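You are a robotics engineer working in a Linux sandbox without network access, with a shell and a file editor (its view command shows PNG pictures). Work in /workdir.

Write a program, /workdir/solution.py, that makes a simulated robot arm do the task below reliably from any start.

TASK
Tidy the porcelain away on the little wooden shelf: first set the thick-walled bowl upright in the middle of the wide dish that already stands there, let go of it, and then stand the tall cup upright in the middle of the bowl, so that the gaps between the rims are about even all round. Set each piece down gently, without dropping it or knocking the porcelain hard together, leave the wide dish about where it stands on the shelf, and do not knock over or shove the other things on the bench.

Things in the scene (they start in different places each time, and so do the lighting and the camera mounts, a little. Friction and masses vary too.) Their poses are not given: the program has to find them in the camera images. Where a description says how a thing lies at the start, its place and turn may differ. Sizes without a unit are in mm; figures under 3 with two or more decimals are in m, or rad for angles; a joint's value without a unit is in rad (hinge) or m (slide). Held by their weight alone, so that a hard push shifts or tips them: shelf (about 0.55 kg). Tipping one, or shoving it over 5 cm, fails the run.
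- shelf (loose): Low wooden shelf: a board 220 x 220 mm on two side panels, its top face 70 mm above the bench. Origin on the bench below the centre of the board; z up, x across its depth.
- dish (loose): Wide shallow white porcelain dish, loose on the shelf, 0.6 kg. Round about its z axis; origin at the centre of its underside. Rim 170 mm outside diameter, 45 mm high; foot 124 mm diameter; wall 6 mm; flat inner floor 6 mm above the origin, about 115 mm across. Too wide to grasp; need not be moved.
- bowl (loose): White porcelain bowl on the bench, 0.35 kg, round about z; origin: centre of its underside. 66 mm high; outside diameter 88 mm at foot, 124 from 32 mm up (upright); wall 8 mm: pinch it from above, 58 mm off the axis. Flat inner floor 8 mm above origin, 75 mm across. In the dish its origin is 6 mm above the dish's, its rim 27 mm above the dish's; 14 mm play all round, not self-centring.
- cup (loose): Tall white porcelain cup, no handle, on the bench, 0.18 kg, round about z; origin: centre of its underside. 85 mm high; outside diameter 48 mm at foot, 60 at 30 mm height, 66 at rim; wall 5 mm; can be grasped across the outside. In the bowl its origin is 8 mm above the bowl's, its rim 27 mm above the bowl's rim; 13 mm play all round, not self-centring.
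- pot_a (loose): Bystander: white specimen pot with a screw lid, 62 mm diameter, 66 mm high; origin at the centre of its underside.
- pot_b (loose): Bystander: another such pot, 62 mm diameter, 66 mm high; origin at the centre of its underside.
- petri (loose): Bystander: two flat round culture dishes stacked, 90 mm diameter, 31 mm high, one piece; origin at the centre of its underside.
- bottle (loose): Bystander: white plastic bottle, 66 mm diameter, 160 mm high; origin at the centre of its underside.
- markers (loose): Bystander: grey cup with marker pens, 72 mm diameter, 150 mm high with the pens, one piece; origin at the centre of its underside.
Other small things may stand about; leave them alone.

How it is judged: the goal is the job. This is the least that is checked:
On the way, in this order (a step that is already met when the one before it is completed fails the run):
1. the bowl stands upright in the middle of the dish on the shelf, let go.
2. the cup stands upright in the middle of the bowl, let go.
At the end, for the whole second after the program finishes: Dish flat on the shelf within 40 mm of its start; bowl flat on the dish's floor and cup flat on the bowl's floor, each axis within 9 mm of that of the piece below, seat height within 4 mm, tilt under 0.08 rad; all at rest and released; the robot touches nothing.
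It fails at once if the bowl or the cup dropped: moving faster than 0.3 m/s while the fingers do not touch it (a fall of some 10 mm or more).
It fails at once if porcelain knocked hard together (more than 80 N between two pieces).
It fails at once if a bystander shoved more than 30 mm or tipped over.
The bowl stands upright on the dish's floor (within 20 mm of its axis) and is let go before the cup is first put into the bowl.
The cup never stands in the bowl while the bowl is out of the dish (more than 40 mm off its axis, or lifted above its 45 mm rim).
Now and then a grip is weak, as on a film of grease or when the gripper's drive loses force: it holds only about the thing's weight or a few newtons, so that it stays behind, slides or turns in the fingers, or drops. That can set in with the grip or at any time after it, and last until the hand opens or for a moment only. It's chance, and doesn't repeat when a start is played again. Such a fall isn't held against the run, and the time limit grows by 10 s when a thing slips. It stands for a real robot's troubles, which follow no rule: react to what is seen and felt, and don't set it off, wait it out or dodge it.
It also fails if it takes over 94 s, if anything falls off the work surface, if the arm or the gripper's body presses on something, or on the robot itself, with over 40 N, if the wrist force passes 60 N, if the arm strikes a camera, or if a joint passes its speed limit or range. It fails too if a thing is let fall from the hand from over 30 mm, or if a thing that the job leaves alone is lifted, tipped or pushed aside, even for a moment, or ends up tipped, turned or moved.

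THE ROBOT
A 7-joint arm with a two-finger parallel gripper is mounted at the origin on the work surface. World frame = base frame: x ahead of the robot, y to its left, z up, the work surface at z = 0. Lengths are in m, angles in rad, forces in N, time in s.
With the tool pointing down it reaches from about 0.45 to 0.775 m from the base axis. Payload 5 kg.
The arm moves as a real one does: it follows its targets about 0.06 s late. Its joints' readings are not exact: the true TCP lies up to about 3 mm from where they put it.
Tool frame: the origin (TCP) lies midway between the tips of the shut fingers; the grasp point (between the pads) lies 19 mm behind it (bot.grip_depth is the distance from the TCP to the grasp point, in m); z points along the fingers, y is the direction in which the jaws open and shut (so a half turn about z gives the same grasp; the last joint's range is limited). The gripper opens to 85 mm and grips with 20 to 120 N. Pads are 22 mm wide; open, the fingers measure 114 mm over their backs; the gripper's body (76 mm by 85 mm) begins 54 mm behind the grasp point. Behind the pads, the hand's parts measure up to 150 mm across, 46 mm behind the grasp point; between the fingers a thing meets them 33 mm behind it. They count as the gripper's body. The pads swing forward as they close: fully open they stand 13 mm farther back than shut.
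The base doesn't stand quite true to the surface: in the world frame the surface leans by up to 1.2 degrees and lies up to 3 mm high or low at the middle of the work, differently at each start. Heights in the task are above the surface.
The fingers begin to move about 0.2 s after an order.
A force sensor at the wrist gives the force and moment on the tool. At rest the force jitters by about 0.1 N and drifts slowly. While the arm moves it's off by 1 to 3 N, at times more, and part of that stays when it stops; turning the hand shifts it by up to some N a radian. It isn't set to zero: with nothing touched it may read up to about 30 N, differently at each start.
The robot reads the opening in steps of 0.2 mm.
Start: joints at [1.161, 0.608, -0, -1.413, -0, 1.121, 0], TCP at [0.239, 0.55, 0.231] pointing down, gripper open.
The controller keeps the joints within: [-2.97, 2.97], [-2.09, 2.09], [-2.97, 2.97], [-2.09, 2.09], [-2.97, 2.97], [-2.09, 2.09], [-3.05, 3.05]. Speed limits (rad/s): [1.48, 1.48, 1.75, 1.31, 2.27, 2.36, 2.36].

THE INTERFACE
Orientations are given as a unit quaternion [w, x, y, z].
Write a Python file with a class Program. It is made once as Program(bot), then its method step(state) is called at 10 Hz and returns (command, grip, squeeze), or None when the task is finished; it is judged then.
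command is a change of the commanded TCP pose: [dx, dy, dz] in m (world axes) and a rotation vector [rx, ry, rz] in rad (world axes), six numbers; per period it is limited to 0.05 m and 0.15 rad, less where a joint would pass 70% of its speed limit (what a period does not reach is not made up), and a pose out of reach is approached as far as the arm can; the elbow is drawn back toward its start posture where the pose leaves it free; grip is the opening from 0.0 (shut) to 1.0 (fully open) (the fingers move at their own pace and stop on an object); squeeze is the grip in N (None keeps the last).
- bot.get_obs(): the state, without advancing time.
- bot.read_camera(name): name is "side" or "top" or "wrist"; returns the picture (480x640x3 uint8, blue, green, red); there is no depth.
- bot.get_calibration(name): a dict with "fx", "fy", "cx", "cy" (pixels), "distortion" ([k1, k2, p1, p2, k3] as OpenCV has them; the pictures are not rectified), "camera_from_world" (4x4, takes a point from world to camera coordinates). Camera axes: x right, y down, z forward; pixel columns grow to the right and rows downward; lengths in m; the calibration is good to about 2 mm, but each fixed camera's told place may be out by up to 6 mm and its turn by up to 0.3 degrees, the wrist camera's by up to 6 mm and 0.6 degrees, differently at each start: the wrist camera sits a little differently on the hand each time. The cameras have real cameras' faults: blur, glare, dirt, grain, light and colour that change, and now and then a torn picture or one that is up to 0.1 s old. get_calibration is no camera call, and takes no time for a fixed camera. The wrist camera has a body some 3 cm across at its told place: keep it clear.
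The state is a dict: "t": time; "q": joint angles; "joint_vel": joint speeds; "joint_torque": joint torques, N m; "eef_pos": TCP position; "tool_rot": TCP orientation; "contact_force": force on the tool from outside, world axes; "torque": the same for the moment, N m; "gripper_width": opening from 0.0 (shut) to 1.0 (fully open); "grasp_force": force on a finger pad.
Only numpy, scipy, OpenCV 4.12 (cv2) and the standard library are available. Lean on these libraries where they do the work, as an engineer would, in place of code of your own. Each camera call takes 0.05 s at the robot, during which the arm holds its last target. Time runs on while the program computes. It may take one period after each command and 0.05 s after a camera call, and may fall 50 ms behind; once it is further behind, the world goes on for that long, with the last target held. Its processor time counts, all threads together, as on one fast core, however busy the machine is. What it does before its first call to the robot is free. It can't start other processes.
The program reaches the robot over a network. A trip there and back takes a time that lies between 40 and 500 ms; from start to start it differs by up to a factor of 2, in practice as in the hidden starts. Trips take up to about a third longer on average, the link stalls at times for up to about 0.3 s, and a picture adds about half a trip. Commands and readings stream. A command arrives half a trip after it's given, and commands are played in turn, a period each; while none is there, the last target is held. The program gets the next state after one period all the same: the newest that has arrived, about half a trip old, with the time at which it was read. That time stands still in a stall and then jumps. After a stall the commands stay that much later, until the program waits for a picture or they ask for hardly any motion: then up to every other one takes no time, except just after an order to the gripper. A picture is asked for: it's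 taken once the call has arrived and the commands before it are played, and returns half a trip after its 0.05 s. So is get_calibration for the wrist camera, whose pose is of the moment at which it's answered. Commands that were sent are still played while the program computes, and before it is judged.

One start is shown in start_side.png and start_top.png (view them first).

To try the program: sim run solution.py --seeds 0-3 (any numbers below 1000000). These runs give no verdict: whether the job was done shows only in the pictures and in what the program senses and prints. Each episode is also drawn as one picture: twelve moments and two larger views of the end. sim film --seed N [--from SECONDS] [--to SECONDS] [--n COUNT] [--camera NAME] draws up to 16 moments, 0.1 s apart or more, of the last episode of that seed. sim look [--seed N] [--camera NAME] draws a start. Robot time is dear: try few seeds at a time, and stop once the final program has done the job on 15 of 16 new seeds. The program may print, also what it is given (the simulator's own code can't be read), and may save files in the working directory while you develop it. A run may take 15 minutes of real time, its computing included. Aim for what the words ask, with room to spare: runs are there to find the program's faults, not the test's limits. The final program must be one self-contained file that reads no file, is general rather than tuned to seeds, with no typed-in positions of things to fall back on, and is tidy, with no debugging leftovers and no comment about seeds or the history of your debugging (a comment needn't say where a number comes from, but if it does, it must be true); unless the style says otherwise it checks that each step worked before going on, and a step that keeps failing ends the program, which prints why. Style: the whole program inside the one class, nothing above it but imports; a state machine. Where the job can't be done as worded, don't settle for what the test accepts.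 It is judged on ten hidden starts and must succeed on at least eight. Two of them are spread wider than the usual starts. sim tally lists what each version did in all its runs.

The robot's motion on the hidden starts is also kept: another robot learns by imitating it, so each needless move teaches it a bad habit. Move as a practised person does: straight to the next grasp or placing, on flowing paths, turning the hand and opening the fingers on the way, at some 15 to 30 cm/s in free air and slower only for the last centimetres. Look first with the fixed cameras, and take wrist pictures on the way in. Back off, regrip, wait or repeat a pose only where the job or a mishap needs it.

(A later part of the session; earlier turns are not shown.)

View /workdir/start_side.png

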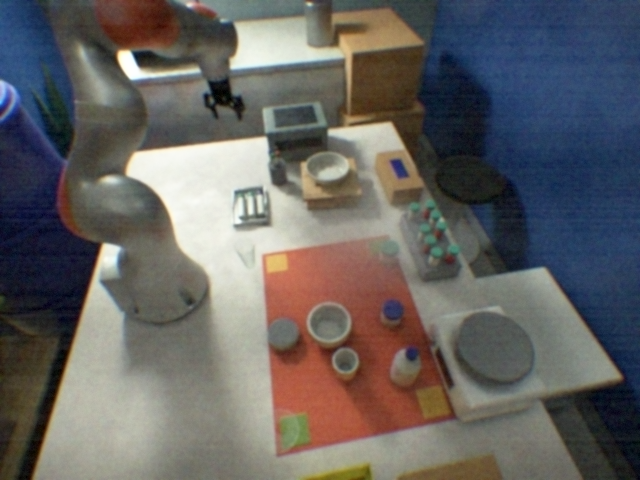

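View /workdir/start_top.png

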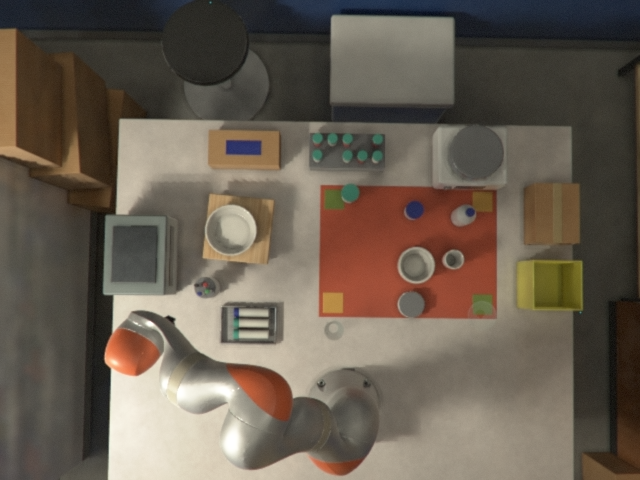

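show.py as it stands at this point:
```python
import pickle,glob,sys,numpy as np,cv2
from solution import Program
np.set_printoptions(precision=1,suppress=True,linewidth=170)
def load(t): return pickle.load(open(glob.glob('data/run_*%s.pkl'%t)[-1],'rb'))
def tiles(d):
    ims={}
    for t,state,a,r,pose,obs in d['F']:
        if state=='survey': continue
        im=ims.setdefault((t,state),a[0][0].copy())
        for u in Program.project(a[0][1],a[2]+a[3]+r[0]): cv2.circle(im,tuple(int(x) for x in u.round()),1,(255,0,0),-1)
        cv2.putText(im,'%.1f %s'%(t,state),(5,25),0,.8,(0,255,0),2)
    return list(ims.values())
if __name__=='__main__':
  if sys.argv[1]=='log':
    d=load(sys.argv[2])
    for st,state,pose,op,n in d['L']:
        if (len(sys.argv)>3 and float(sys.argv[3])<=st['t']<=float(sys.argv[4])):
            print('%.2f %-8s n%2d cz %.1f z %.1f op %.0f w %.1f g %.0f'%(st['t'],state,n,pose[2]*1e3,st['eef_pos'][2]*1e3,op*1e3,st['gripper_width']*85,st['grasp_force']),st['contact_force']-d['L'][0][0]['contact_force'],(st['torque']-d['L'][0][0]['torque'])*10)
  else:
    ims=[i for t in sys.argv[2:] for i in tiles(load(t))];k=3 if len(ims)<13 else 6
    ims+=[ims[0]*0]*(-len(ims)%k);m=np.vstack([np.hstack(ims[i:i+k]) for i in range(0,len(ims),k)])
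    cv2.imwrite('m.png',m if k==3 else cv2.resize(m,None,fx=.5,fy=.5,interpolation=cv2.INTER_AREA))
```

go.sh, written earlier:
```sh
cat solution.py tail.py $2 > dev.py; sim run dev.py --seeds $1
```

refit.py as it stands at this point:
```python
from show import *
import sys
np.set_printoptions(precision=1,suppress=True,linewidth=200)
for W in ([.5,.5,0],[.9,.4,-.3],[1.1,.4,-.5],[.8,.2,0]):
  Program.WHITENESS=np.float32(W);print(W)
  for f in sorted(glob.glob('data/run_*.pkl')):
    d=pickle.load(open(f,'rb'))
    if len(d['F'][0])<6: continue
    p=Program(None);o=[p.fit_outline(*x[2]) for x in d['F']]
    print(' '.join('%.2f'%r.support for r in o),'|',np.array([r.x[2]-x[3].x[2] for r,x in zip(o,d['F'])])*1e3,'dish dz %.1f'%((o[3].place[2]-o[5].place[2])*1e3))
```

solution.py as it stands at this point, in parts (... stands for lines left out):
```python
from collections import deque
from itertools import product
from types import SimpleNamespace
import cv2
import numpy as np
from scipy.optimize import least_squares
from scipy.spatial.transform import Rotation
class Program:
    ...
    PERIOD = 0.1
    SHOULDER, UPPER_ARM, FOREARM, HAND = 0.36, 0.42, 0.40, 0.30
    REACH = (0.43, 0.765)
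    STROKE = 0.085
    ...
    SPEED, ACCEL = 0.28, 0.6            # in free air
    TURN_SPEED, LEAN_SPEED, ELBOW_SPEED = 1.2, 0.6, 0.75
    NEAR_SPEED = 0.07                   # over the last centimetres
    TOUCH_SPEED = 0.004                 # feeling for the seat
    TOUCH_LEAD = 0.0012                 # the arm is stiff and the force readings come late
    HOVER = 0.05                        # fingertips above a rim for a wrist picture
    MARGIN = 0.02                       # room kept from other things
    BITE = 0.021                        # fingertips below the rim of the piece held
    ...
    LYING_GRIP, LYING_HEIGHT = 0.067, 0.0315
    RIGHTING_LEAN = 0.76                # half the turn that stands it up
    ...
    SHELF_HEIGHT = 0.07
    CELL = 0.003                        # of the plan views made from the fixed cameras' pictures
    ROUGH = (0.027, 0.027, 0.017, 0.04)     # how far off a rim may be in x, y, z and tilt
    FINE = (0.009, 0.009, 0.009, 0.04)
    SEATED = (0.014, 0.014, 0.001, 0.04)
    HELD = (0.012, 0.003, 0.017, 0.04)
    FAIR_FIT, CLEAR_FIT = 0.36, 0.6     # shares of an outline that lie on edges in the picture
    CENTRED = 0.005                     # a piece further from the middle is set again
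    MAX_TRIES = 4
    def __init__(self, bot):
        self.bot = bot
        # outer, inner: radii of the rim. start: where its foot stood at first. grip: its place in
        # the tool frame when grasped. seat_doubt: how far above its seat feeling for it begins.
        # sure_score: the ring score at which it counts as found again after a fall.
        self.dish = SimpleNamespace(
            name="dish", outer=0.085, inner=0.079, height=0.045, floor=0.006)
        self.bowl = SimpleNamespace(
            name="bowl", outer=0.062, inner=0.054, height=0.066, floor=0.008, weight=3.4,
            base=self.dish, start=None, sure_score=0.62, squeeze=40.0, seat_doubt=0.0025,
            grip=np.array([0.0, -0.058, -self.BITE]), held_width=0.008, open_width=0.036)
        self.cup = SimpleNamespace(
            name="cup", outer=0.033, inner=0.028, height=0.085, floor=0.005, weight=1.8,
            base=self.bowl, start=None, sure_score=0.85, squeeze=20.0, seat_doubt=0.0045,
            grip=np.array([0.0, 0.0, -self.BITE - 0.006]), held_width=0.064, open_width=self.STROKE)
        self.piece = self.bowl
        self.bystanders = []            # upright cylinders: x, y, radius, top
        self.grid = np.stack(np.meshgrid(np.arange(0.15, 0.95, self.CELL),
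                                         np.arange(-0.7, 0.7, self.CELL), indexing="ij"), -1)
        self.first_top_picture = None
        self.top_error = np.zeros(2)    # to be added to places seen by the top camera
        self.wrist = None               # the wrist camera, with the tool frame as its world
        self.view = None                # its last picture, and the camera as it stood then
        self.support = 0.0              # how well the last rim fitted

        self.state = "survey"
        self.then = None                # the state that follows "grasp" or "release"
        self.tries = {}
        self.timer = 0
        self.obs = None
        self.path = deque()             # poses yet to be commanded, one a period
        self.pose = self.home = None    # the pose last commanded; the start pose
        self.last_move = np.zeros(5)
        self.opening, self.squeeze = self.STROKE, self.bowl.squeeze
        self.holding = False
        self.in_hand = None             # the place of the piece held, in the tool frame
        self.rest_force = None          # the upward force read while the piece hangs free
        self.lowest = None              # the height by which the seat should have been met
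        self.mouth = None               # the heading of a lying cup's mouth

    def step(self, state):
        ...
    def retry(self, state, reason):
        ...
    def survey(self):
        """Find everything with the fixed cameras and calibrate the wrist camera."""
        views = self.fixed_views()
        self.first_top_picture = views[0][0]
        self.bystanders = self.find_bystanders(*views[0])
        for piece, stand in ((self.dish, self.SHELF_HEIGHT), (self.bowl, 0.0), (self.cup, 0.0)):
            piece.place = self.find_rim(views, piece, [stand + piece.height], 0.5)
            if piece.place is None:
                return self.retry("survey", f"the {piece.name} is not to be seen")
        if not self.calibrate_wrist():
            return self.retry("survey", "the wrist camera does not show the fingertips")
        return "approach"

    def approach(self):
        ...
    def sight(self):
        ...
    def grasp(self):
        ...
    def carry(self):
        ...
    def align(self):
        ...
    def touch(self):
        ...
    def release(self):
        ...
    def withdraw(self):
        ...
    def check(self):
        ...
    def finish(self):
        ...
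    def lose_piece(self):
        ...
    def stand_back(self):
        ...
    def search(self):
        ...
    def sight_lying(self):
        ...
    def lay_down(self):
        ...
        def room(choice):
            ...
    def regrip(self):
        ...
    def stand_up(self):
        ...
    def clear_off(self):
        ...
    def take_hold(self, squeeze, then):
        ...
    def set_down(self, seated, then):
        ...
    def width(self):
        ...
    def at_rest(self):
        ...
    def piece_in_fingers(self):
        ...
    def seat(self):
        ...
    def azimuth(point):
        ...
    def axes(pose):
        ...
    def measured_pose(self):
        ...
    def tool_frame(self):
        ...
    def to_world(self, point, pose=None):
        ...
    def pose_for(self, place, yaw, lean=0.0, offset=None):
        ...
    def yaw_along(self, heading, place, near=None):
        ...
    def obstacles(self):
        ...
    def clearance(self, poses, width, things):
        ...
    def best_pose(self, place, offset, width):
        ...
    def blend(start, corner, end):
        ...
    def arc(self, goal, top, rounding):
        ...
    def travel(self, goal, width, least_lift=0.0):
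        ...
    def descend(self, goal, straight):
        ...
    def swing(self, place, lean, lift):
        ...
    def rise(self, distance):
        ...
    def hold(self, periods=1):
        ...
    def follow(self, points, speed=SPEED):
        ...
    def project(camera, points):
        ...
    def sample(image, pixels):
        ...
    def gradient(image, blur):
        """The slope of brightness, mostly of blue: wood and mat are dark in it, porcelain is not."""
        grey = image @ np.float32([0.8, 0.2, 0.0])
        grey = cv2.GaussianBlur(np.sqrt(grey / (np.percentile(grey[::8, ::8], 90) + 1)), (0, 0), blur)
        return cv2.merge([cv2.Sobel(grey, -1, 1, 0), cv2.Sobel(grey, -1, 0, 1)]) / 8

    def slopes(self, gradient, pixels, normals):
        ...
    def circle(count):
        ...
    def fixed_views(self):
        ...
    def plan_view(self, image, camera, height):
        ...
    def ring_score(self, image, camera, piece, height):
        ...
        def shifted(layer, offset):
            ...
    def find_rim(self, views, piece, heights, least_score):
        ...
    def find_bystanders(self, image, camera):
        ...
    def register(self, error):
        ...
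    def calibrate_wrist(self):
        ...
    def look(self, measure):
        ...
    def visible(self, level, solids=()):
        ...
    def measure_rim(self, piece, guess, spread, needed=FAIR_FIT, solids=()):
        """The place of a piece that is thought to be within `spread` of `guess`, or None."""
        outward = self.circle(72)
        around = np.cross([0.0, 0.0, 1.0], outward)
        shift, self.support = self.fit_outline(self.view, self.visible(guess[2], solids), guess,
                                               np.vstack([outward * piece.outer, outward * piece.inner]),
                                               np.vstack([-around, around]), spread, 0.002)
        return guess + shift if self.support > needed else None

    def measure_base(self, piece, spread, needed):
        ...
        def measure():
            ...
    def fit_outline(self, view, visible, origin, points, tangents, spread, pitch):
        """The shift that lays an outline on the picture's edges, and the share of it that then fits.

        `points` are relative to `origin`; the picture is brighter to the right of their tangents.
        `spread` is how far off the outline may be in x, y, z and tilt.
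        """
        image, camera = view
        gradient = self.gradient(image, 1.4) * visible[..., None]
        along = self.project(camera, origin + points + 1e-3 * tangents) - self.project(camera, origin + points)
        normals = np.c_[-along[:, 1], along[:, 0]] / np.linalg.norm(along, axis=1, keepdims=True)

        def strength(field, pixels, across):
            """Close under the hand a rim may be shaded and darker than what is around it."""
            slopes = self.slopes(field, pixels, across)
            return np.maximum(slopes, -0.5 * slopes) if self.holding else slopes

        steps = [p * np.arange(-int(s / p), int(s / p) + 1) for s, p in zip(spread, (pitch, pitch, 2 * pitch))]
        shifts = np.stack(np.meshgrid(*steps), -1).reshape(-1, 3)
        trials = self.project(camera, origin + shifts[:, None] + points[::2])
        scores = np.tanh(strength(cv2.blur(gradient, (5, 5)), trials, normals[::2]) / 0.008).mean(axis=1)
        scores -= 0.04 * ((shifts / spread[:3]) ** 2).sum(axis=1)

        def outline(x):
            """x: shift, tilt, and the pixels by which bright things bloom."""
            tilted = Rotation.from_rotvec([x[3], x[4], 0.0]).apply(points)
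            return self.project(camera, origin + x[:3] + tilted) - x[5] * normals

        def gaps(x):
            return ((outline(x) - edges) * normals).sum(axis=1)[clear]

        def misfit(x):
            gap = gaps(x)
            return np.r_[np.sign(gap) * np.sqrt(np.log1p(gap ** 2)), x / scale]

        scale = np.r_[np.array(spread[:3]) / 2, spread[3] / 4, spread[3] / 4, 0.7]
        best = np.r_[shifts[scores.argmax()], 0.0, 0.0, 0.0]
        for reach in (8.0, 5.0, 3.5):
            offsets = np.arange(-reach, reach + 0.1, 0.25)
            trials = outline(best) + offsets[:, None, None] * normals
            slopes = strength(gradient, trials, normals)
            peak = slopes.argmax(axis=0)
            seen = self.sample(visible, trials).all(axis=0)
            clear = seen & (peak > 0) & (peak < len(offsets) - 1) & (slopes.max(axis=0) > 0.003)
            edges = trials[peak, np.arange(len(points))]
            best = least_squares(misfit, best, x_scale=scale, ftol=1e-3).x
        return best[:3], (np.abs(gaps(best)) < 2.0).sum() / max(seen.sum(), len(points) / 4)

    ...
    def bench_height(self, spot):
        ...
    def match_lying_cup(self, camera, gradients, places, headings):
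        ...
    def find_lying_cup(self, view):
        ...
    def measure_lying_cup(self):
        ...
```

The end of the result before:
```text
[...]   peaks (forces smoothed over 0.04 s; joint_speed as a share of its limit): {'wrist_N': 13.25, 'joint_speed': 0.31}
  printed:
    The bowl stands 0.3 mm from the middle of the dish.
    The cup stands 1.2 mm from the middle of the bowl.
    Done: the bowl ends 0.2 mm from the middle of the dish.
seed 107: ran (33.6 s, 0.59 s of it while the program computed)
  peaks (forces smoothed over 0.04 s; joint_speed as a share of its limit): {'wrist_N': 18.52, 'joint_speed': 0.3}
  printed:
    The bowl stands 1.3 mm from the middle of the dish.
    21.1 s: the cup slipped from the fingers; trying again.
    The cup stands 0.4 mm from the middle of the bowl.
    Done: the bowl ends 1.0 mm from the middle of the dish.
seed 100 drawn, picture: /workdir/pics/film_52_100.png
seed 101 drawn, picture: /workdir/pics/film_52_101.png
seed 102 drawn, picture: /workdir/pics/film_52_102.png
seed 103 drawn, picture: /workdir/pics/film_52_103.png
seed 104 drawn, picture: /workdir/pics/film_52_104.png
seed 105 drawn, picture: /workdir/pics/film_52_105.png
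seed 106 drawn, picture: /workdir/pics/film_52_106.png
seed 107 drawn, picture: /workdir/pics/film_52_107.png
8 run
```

```bash
cd /workdir; sim film --seed 102 --from 10 --to 29 --n 16 --camera wrist; cp pics/$(ls -t pics|head -1) m2.png; sh go.sh 102,107
```

View /workdir/m2.png

```text
picture: /workdir/pics/part_3_102.png
seed 102: ran (33.22 s, 0.48 s of it while the program computed)
  peaks (forces smoothed over 0.04 s; joint_speed as a share of its limit): {'wrist_N': 23.38, 'joint_speed': 0.3}
  printed:
       touch t=16.2 at -8.7 mm, in hand [ -1.3 -57.5 -20.5] peak 20
    The bowl stands 1.1 mm from the middle of the dish.
       touch t=30.0 at -3.3 mm, in hand [ -0.8   1.2 -23.9] peak 21
    The cup stands 0.8 mm from the middle of the bowl.
    Done: the bowl ends 1.0 mm from the middle of the dish.
    su:1.00(1,-1,4) si:0.78(-6,-9,-11) al:0.76(-1,-1,-1) al:0.58(-1,-1,2) ch:0.81(1,-0,-8) ch:0.75(0,1,-6) si:0.97(0,-3,-13) al:0.66(0,-1,-3) al:0.92(1,0,-1) ch:0.85(-1,1,-1) ch:0.85(-0,-0,-1) fi:0.90(1,0,-2)
    tag 1799215369_16981
seed 107: ran (30.31 s, 0.53 s of it while the program computed)
  peaks (forces smoothed over 0.04 s; joint_speed as a share of its limit): {'wrist_N': 21.82, 'joint_speed': 0.3}
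  printed:
       touch t=15.9 at -2.5 mm, in hand [ -0.2 -57.  -21. ] peak 20
    The bowl stands 1.4 mm from the middle of the dish.
       touch t=27.1 at -0.3 mm, in hand [ -0.2   0.5 -27. ] peak 24
    The cup stands 0.4 mm from the middle of the bowl.
    Done: the bowl ends 1.7 mm from the middle of the dish.
    su:1.00(-1,1,1) si:0.70(-1,10,-3) al:0.81(0,-1,0) al:0.47(-3,2,-5) ch:0.72(1,-0,-1) ch:0.75(0,0,-1) si:0.90(-0,-0,-5) al:0.59(0,-1,1) al:0.86(1,1,-1) ch:0.81(0,-0,-2) ch:0.81(-0,-0,-1) fi:0.88(1,1,-0)
    tag 1799215369_16982
seed 102 drawn, picture: /workdir/pics/film_54_102.png
seed 107 drawn, picture: /workdir/pics/film_54_107.png
2 run
```

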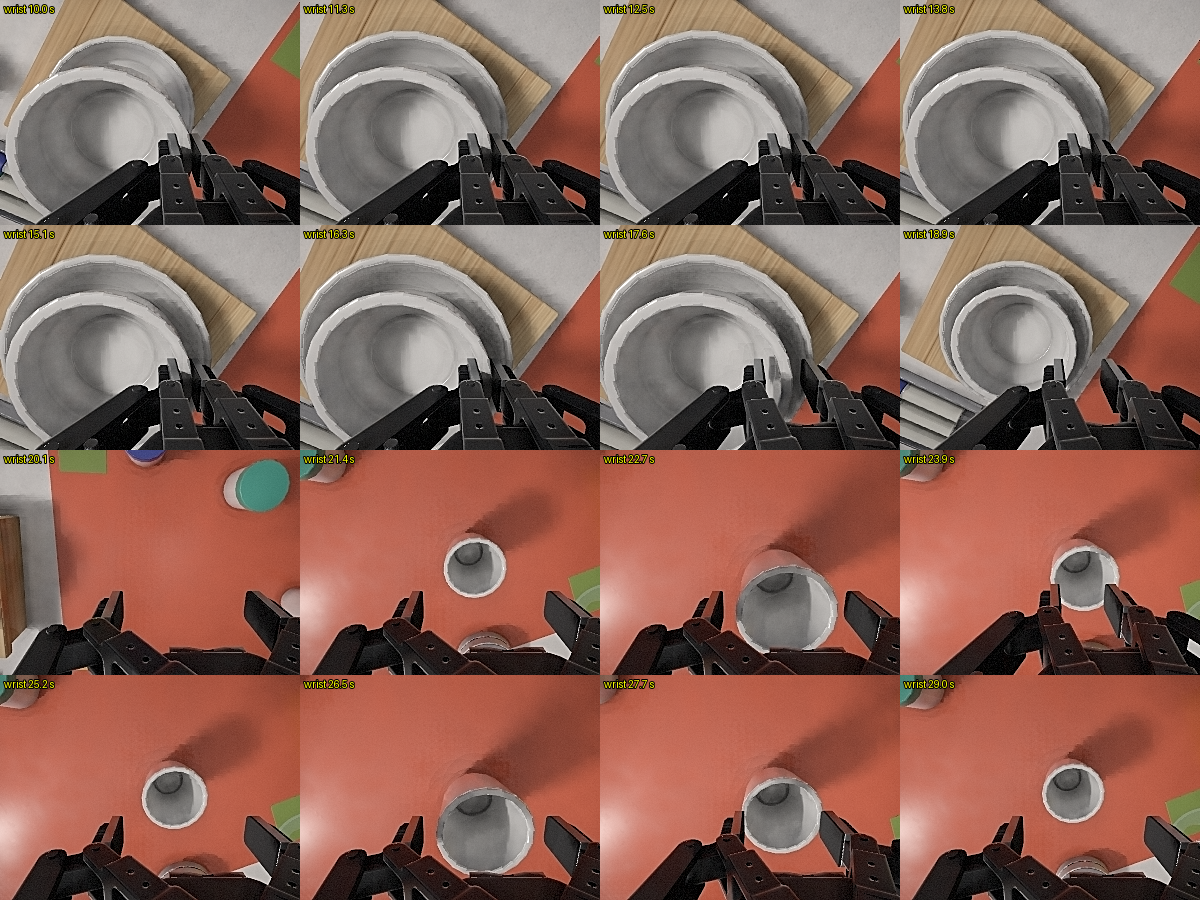

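```bash
cd /workdir; cat > dz.py <<'E'
from show import *
np.set_printoptions(precision=1,suppress=True,linewidth=250)
src=open('solution.py').read();C=[];seen=set()
for f in sorted(glob.glob('data/run_*.pkl'))[::-1]:
    d=pickle.load(open(f,'rb'))
    if len(d['F'][0])<6: continue
    E=[]
    for t,state,a,r,pose,obs in d['F']:
        view,org,pts,pl=((a[0],a[1]),a[3],a[4],r.place) if len(a)==8 else (a[0],a[2],a[3],a[2]+r[0])
        E.append((t,state,np.linalg.norm(pts[0]),org,np.r_[pose,0][:5],obs,view,pl))
    for i,e in enumerate(E[:-2]):
        if e[1]=='align' and e[2]>.08 and E[i+2][1]=='check':
            k=tuple((e[3][:2]*100).round())
            if k not in seen: seen.add(k);C.append((e,E[i-1][7],E[i+2][7]))
ims=[]
for name,subs,hold in (('now',[],1),('nopol',[],0),('bloom2',[("/ 4, 0.7]","/ 4, 2.]")],1),('bloom.2',[("/ 4, 0.7]","/ 4, .2]")],1),('tilt0',[("spread[3] / 4","spread[3] / 40")],1),('dense',[("self.circle(72)","self.circle(144)")],1),('soft',[("np.sqrt(np.log1p(gap ** 2))","2*np.sqrt(np.log1p(gap ** 2/4))")],1),
   ('lumi',[("[0.8, 0.2, 0.0]","[.4,.5,.1]")],1),('blue',[("[0.8, 0.2, 0.0]","[1.,.2,-.2]")],1),('blur1',[("image, 1.4","image, 1.")],1),('blur2',[("image, 1.4","image, 2.")],1)):
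    s=src
    for a,b in subs: assert a in s;s=s.replace(a,b)
    g={};exec(s,g);p=g['Program'](None);p.holding=hold;o=[]
    for e,held,truth in C:
        p.pose,p.obs,p.view=e[4],e[5],e[6];p.bowl.place=held;p.dish.place=e[3];q=p.measure_base(p.bowl,p.ROUGH,0);o.append([p.support,*(q-truth)*1e3])
        if name=='now':
            im=e[6][0].copy()
            for u in p.project(e[6][1],q+np.vstack([p.circle(60)*.085,p.circle(60)*.079])): cv2.circle(im,tuple(int(x) for x in u.round()),1,(255,0,0),-1)
            cv2.putText(im,'%.1f'%o[-1][3],(5,25),0,.8,(0,255,0),2);ims.append(im[:320,:480])
    o=np.array(o);print('%8s'%name,o[:,3],'mean %.1f sd %.1f minsup %.2f xy %.1f'%(o[:,3].mean(),o[:,3].std(),o[:,0].min(),np.hypot(o[:,1],o[:,2]).max()))
k=4;ims=ims[:12];cv2.imwrite('m.png',np.vstack([np.hstack(ims[i:i+k]) for i in range(0,len(ims),k)]))
E
python3 dz.py
```

View /workdir/m.png

```text
     now [ 1.4  5.9  2.6  2.2  0.3  3.7  1.   0.1  1.8  2.5  1.5  1.8 -0.1 -0.2  2.   0.4  2.5 -0.8] mean 1.6 sd 1.6 minsup 0.47 xy 1.1
   nopol [-1.1  1.1  2.7  2.2  0.2  3.6  1.   0.1  1.7  2.3  1.5  1.8 -0.   0.1  1.   0.7  1.6 -0.8] mean 1.1 sd 1.2 minsup 0.46 xy 1.3
  bloom2 [ 1.   9.3  2.4  2.1 -0.   3.7  1.   0.1  1.6  2.2  1.5  1.5 -0.5 -0.2  2.   0.3  1.5 -0.9] mean 1.6 sd 2.2 minsup 0.41 xy 1.4
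 bloom.2 [ 1.8  9.9  2.2  3.6  1.6  3.6  1.5  0.5  2.6  2.7  1.5  3.6  2.6  1.   2.2  1.6  7.  -4.1] mean 2.5 sd 2.7 minsup 0.46 xy 1.5
   tilt0 [ 1.3  9.1  2.7  2.3  0.4  3.6  1.  -0.   1.7  2.5  1.7  1.8 -0.1  0.3  1.6  0.4  2.5 -0.6] mean 1.8 sd 2.1 minsup 0.45 xy 1.3
   dense [-1.   0.5  2.3  1.5  0.3  2.9  1.   0.4  1.   2.2  1.3  1.5 -0.3 -0.9  1.5  0.4  2.9 -1.3] mean 0.9 sd 1.2 minsup 0.51 xy 1.3
    soft [-2.1  9.9  1.6  2.4 -0.   3.1  0.4  0.5  1.7  2.3  1.7  1.9 -0.2 -1.   6.6  0.5  1.4 -1.1] mean 1.6 sd 2.7 minsup 0.52 xy 1.5
    lumi [ 1.6  2.9  2.3  3.2  0.9  2.7  1.1 -0.5  1.6  1.5  2.   2.9  0.3  0.2  1.   1.2  2.9 -0.7] mean 1.5 sd 1.2 minsup 0.46 xy 1.1
    blue [ 0.8 10.6  2.3  6.9  0.4  3.6 -1.   0.7 11.1  1.5  2.1 -0.9 -0.1  0.1  6.9  0.9  7.4 -0.8] mean 2.9 sd 3.8 minsup 0.08 xy 34.6
   blur1 [ 1.2  1.5  2.6  3.4  1.4  3.9  1.2 -0.1  2.1  2.9  1.4  1.1  3.4 -1.   2.4 -1.   7.1 -0.5] mean 1.8 sd 1.9 minsup 0.42 xy 2.5
   blur2 [-0.7  6.5  2.   2.2  0.1  2.5  0.4  0.6  1.8  1.8  1.6  1.7  0.2 -0.9  1.4  1.2  3.1 -1.1] mean 1.4 sd 1.7 minsup 0.56 xy 1.1
<string>:573: RuntimeWarning: invalid value encountered in sqrt
```

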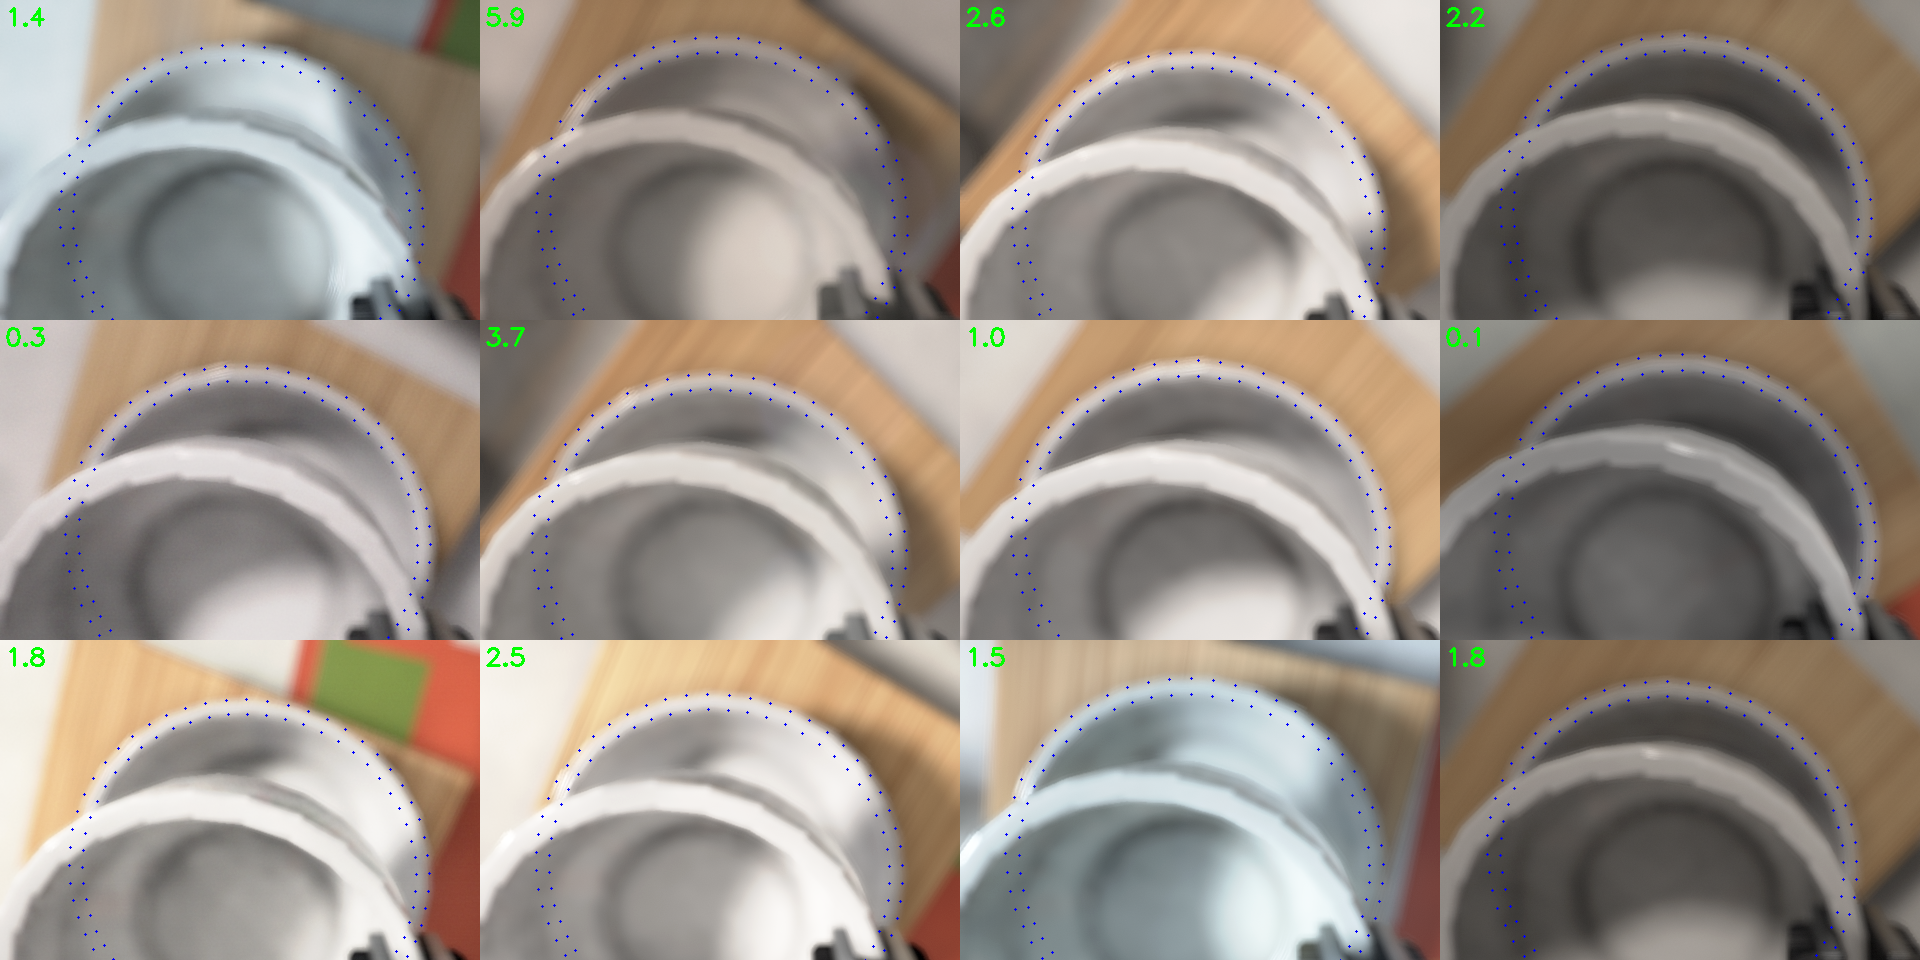

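```bash
cd /workdir; sim run solution.py --seeds 108-115; python3 -c "
import cv2,numpy as np,glob
f=lambda i:sorted(glob.glob('pics/film_*_%d.png'%i))[0]
T=[cv2.resize(cv2.imread(f(i))[675:,:600],(440,330),interpolation=cv2.INTER_AREA) for i in range(100,116)]
cv2.imwrite('m.png',np.vstack([np.hstack(T[i:i+4]) for i in range(0,16,4)]))
T=[np.hstack([cv2.imread(f(i))[60:200,100:250],cv2.imread(f(i))[510:650,1000:1150]]) for i in range(100,116)]
cv2.imwrite('m2.png',cv2.resize(np.vstack([np.hstack(T[i:i+4]) for i in range(0,16,4)]),None,fx=1.6,fy=1.6,interpolation=cv2.INTER_CUBIC))"; sim tally
```

View /workdir/m.png

View /workdir/m2.png

```text
seed 108: ran (28.91 s, 0.53 s of it while the program computed)
  peaks (forces smoothed over 0.04 s; joint_speed as a share of its limit): {'wrist_N': 20.44, 'joint_speed': 0.29}
  printed:
    The bowl stands 1.0 mm from the middle of the dish.
    The cup stands 2.2 mm from the middle of the bowl.
    Done: the bowl ends 0.8 mm from the middle of the dish.
seed 109: ran (30.7 s, 0.47 s of it while the program computed)
  peaks (forces smoothed over 0.04 s; joint_speed as a share of its limit): {'wrist_N': 16.47, 'joint_speed': 0.3}
  printed:
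    The bowl stands 0.3 mm from the middle of the dish.
    The cup stands 2.2 mm from the middle of the bowl.
    Done: the bowl ends 0.4 mm from the middle of the dish.
seed 110: ran (27.31 s, 0.52 s of it while the program computed)
  peaks (forces smoothed over 0.04 s; joint_speed as a share of its limit): {'wrist_N': 18.13, 'joint_speed': 0.39}
  printed:
    The bowl stands 0.2 mm from the middle of the dish.
    The cup stands 1.0 mm from the middle of the bowl.
    Done: the bowl ends 0.4 mm from the middle of the dish.
seed 111: ran (28.42 s, 0.54 s of it while the program computed)
  peaks (forces smoothed over 0.04 s; joint_speed as a share of its limit): {'wrist_N': 18.01, 'joint_speed': 0.4}
  printed:
    The bowl stands 0.6 mm from the middle of the dish.
    The cup stands 0.9 mm from the middle of the bowl.
    Done: the bowl ends 0.7 mm from the middle of the dish.
seed 112: ran (27.61 s, 0.53 s of it while the program computed)
  peaks (forces smoothed over 0.04 s; joint_speed as a share of its limit): {'wrist_N': 15.93, 'joint_speed': 0.41}
  printed:
    The bowl stands 0.6 mm from the middle of the dish.
    The cup stands 2.1 mm from the middle of the bowl.
    Done: the bowl ends 1.0 mm from the middle of the dish.
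seed 113: ran (28.27 s, 0.55 s of it while the program computed)
  peaks (forces smoothed over 0.04 s; joint_speed as a share of its limit): {'wrist_N': 26.04, 'joint_speed': 0.31}
  printed:
    The bowl stands 1.5 mm from the middle of the dish.
    The cup stands 0.8 mm from the middle of the bowl.
    Done: the bowl ends 1.7 mm from the middle of the dish.
seed 114: ran (27.84 s, 0.56 s of it while the program computed)
  peaks (forces smoothed over 0.04 s; joint_speed as a share of its limit): {'wrist_N': 12.73, 'joint_speed': 0.3}
  printed:
    The bowl stands 1.2 mm from the middle of the dish.
    The cup stands 1.9 mm from the middle of the bowl.
    Done: the bowl ends 0.6 mm from the middle of the dish.
seed 115: ran (30.57 s, 0.47 s of it while the program computed)
  peaks (forces smoothed over 0.04 s; joint_speed as a share of its limit): {'wrist_N': 14.77, 'joint_speed': 0.4}
  printed:
    The bowl stands 0.5 mm from the middle of the dish.
    The cup stands 1.0 mm from the middle of the bowl.
    Done: the bowl ends 0.5 mm from the middle of the dish.
seed 108 drawn, picture: /workdir/pics/film_62_108.png
seed 109 drawn, picture: /workdir/pics/film_62_109.png
seed 110 drawn, picture: /workdir/pics/film_62_110.png
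seed 111 drawn, picture: /workdir/pics/film_62_111.png
seed 112 drawn, picture: /workdir/pics/film_62_112.png
seed 113 drawn, picture: /workdir/pics/film_62_113.png
seed 114 drawn, picture: /workdir/pics/film_62_114.png
seed 115 drawn, picture: /workdir/pics/film_62_115.png
8 run
versions 1-5: 27 runs
version 6, dev.py: 1 runs, on seeds 4; peak wrist force 15 N, highest fall 110 mm, largest shift of a thing to be left alone 7 mm
version 7, dev.py: 2 runs, on seeds 5,7; peak wrist force 16 N, highest fall 150 mm, largest shift of a thing to be left alone 0 mm
version 8, dev.py: 2 runs, on seeds 8-9; peak wrist force 18 N, highest fall 123 mm, largest shift of a thing to be left alone 39 mm
version 9, dev.py: 2 runs, on seeds 5,7; peak wrist force 24 N, highest fall 127 mm, largest shift of a thing to be left alone 0 mm
version 10, dev.py: 2 runs, on seeds 2,10; peak wrist force 61 N, highest fall 45 mm, largest shift of a thing to be left alone 0 mm
version 11, dev.py: 1 runs, on seeds 11; peak wrist force 13 N, highest fall 54 mm, largest shift of a thing to be left alone 0 mm
version 12, dev.py: 2 runs, on seeds 12-13; peak wrist force 44 N, highest fall 54 mm, largest shift of a thing to be left alone 3 mm
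version 13, dev.py: 1 runs, on seeds 2; peak wrist force 20 N, highest fall 40 mm, largest shift of a thing to be left alone 0 mm
version 14, dev.py: 2 runs, on seeds 14-15; peak wrist force 48 N, highest fall 117 mm, largest shift of a thing to be left alone 64 mm
version 15, dev.py: 2 runs, on seeds 2,5; peak wrist force 21 N, highest fall 0 mm, largest shift of a thing to be left alone 11 mm
version 16, solution.py as it stands: 16 runs, on seeds 100-115; peak wrist force 27 N, highest fall 0 mm, largest shift of a thing to be left alone 0 mm
version 17, dev.py: 2 runs, on seeds 102,107; peak wrist force 23 N, highest fall 0 mm, largest shift of a thing to be left alone 0 mm
```

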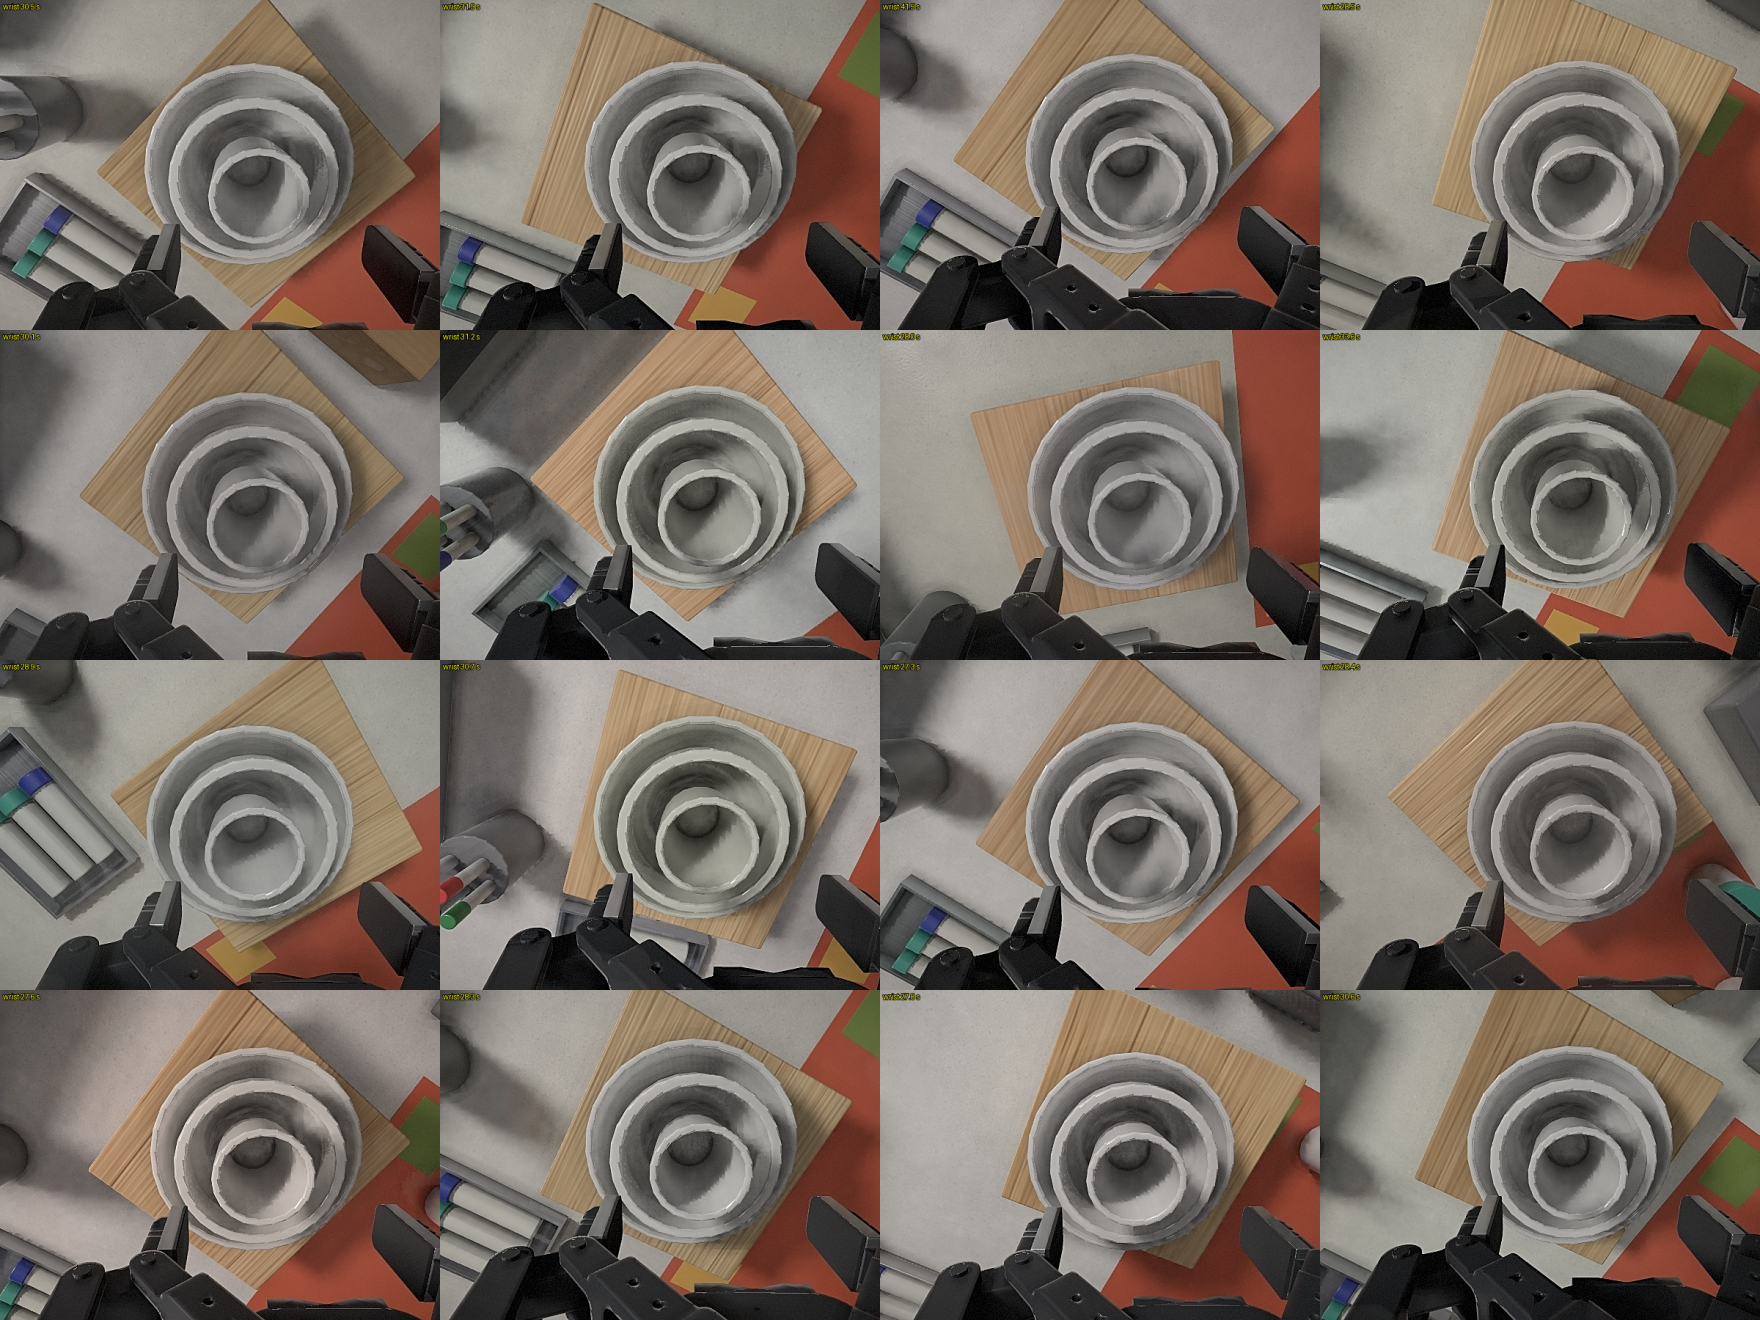

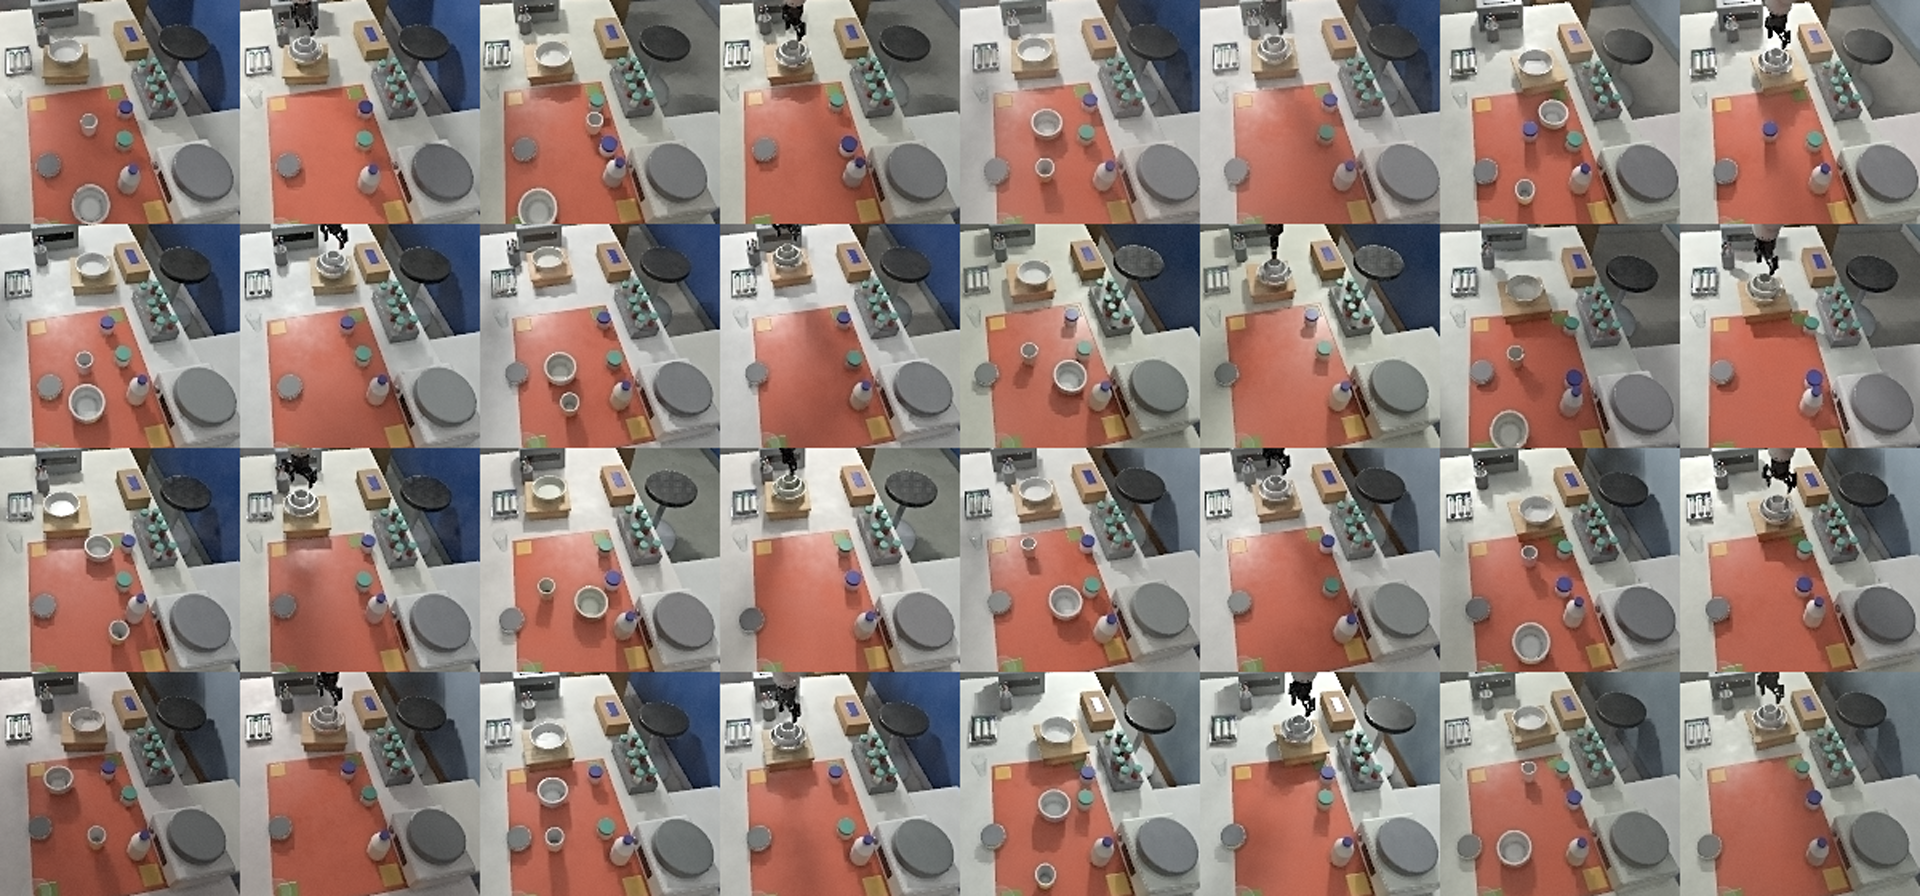

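```bash
cd /workdir; python3 - <<'E'
from show import *
p=Program(None)
for t in('5214','5215'):
    d=load(t);B=[np.array(p.find_bystanders(*v[0])) for v in d['V']]
    print(t,'dish moved by wrapper phase',(p.find_rim(d['V'][1],p.dish,[.115],.5)-p.find_rim(d['V'][0],p.dish,[.115],.5))*1e3)
    print('  bystanders',[(b[:2].round(2).tolist(),round(1e3*np.linalg.norm(B[1][:,:2]-b[:2],axis=1).min(),1)) for b in B[0] if b[0]<.78 and b[1]<.2])
rows=[np.hstack([cv2.resize(v[0][0][150:340,170:420],None,fx=2.5,fy=2.5,interpolation=cv2.INTER_CUBIC) for v in load(t)['V']]+[cv2.resize(cv2.imread('pics/film_44_%d.png'%s)[675:,600:],(640,480))[150:340,170:420].repeat(5,0).repeat(5,1)[::2,::2]]) for t,s in(('5214',5),('5215',2))]
cv2.imwrite('m.png',np.vstack(rows))
E
```

View /workdir/m.png

```text
5214 dish moved by wrapper phase [0. 0. 0.]
  bystanders [([0.66, -0.02], np.float64(0.0)), ([0.69, -0.25], np.float64(0.2)), ([0.68, -0.38], np.float64(0.2))]
5215 dish moved by wrapper phase [3. 9. 0.]
  bystanders [([0.71, -0.03], np.float64(0.1)), ([0.72, -0.24], np.float64(0.3)), ([0.65, -0.41], np.float64(0.2))]
```

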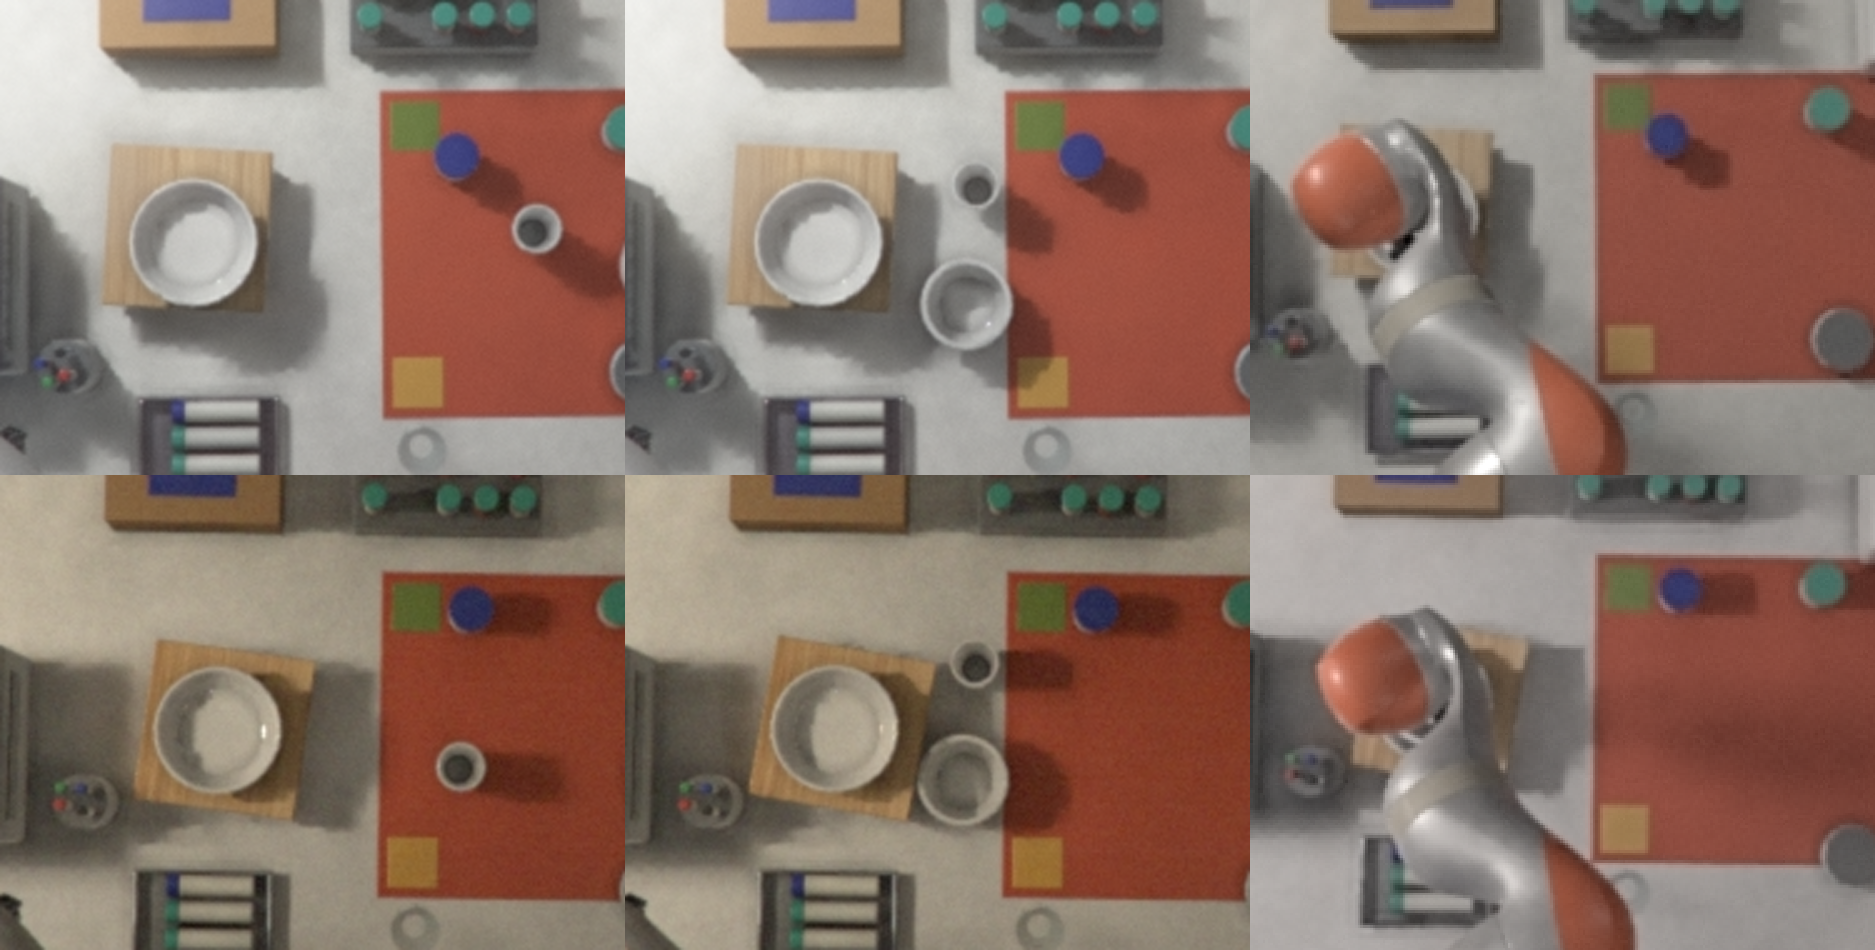

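```bash
cd /workdir; mkdir -p dev; for f in *.py *.sh m*.png data; do [ "$f" = solution.py ] || mv "$f" dev/; done; rm -rf __pycache__; ls; grep -niE "seed|debug|open\(|pickle" solution.py; sim tally | grep "as it stands"
```

```text
dev
pics
solution.py
start_side.png
start_top.png
version 16, solution.py as it stands: 16 runs, on seeds 100-115; peak wrist force 27 N, highest fall 0 mm, largest shift of a thing to be left alone 0 mm
```

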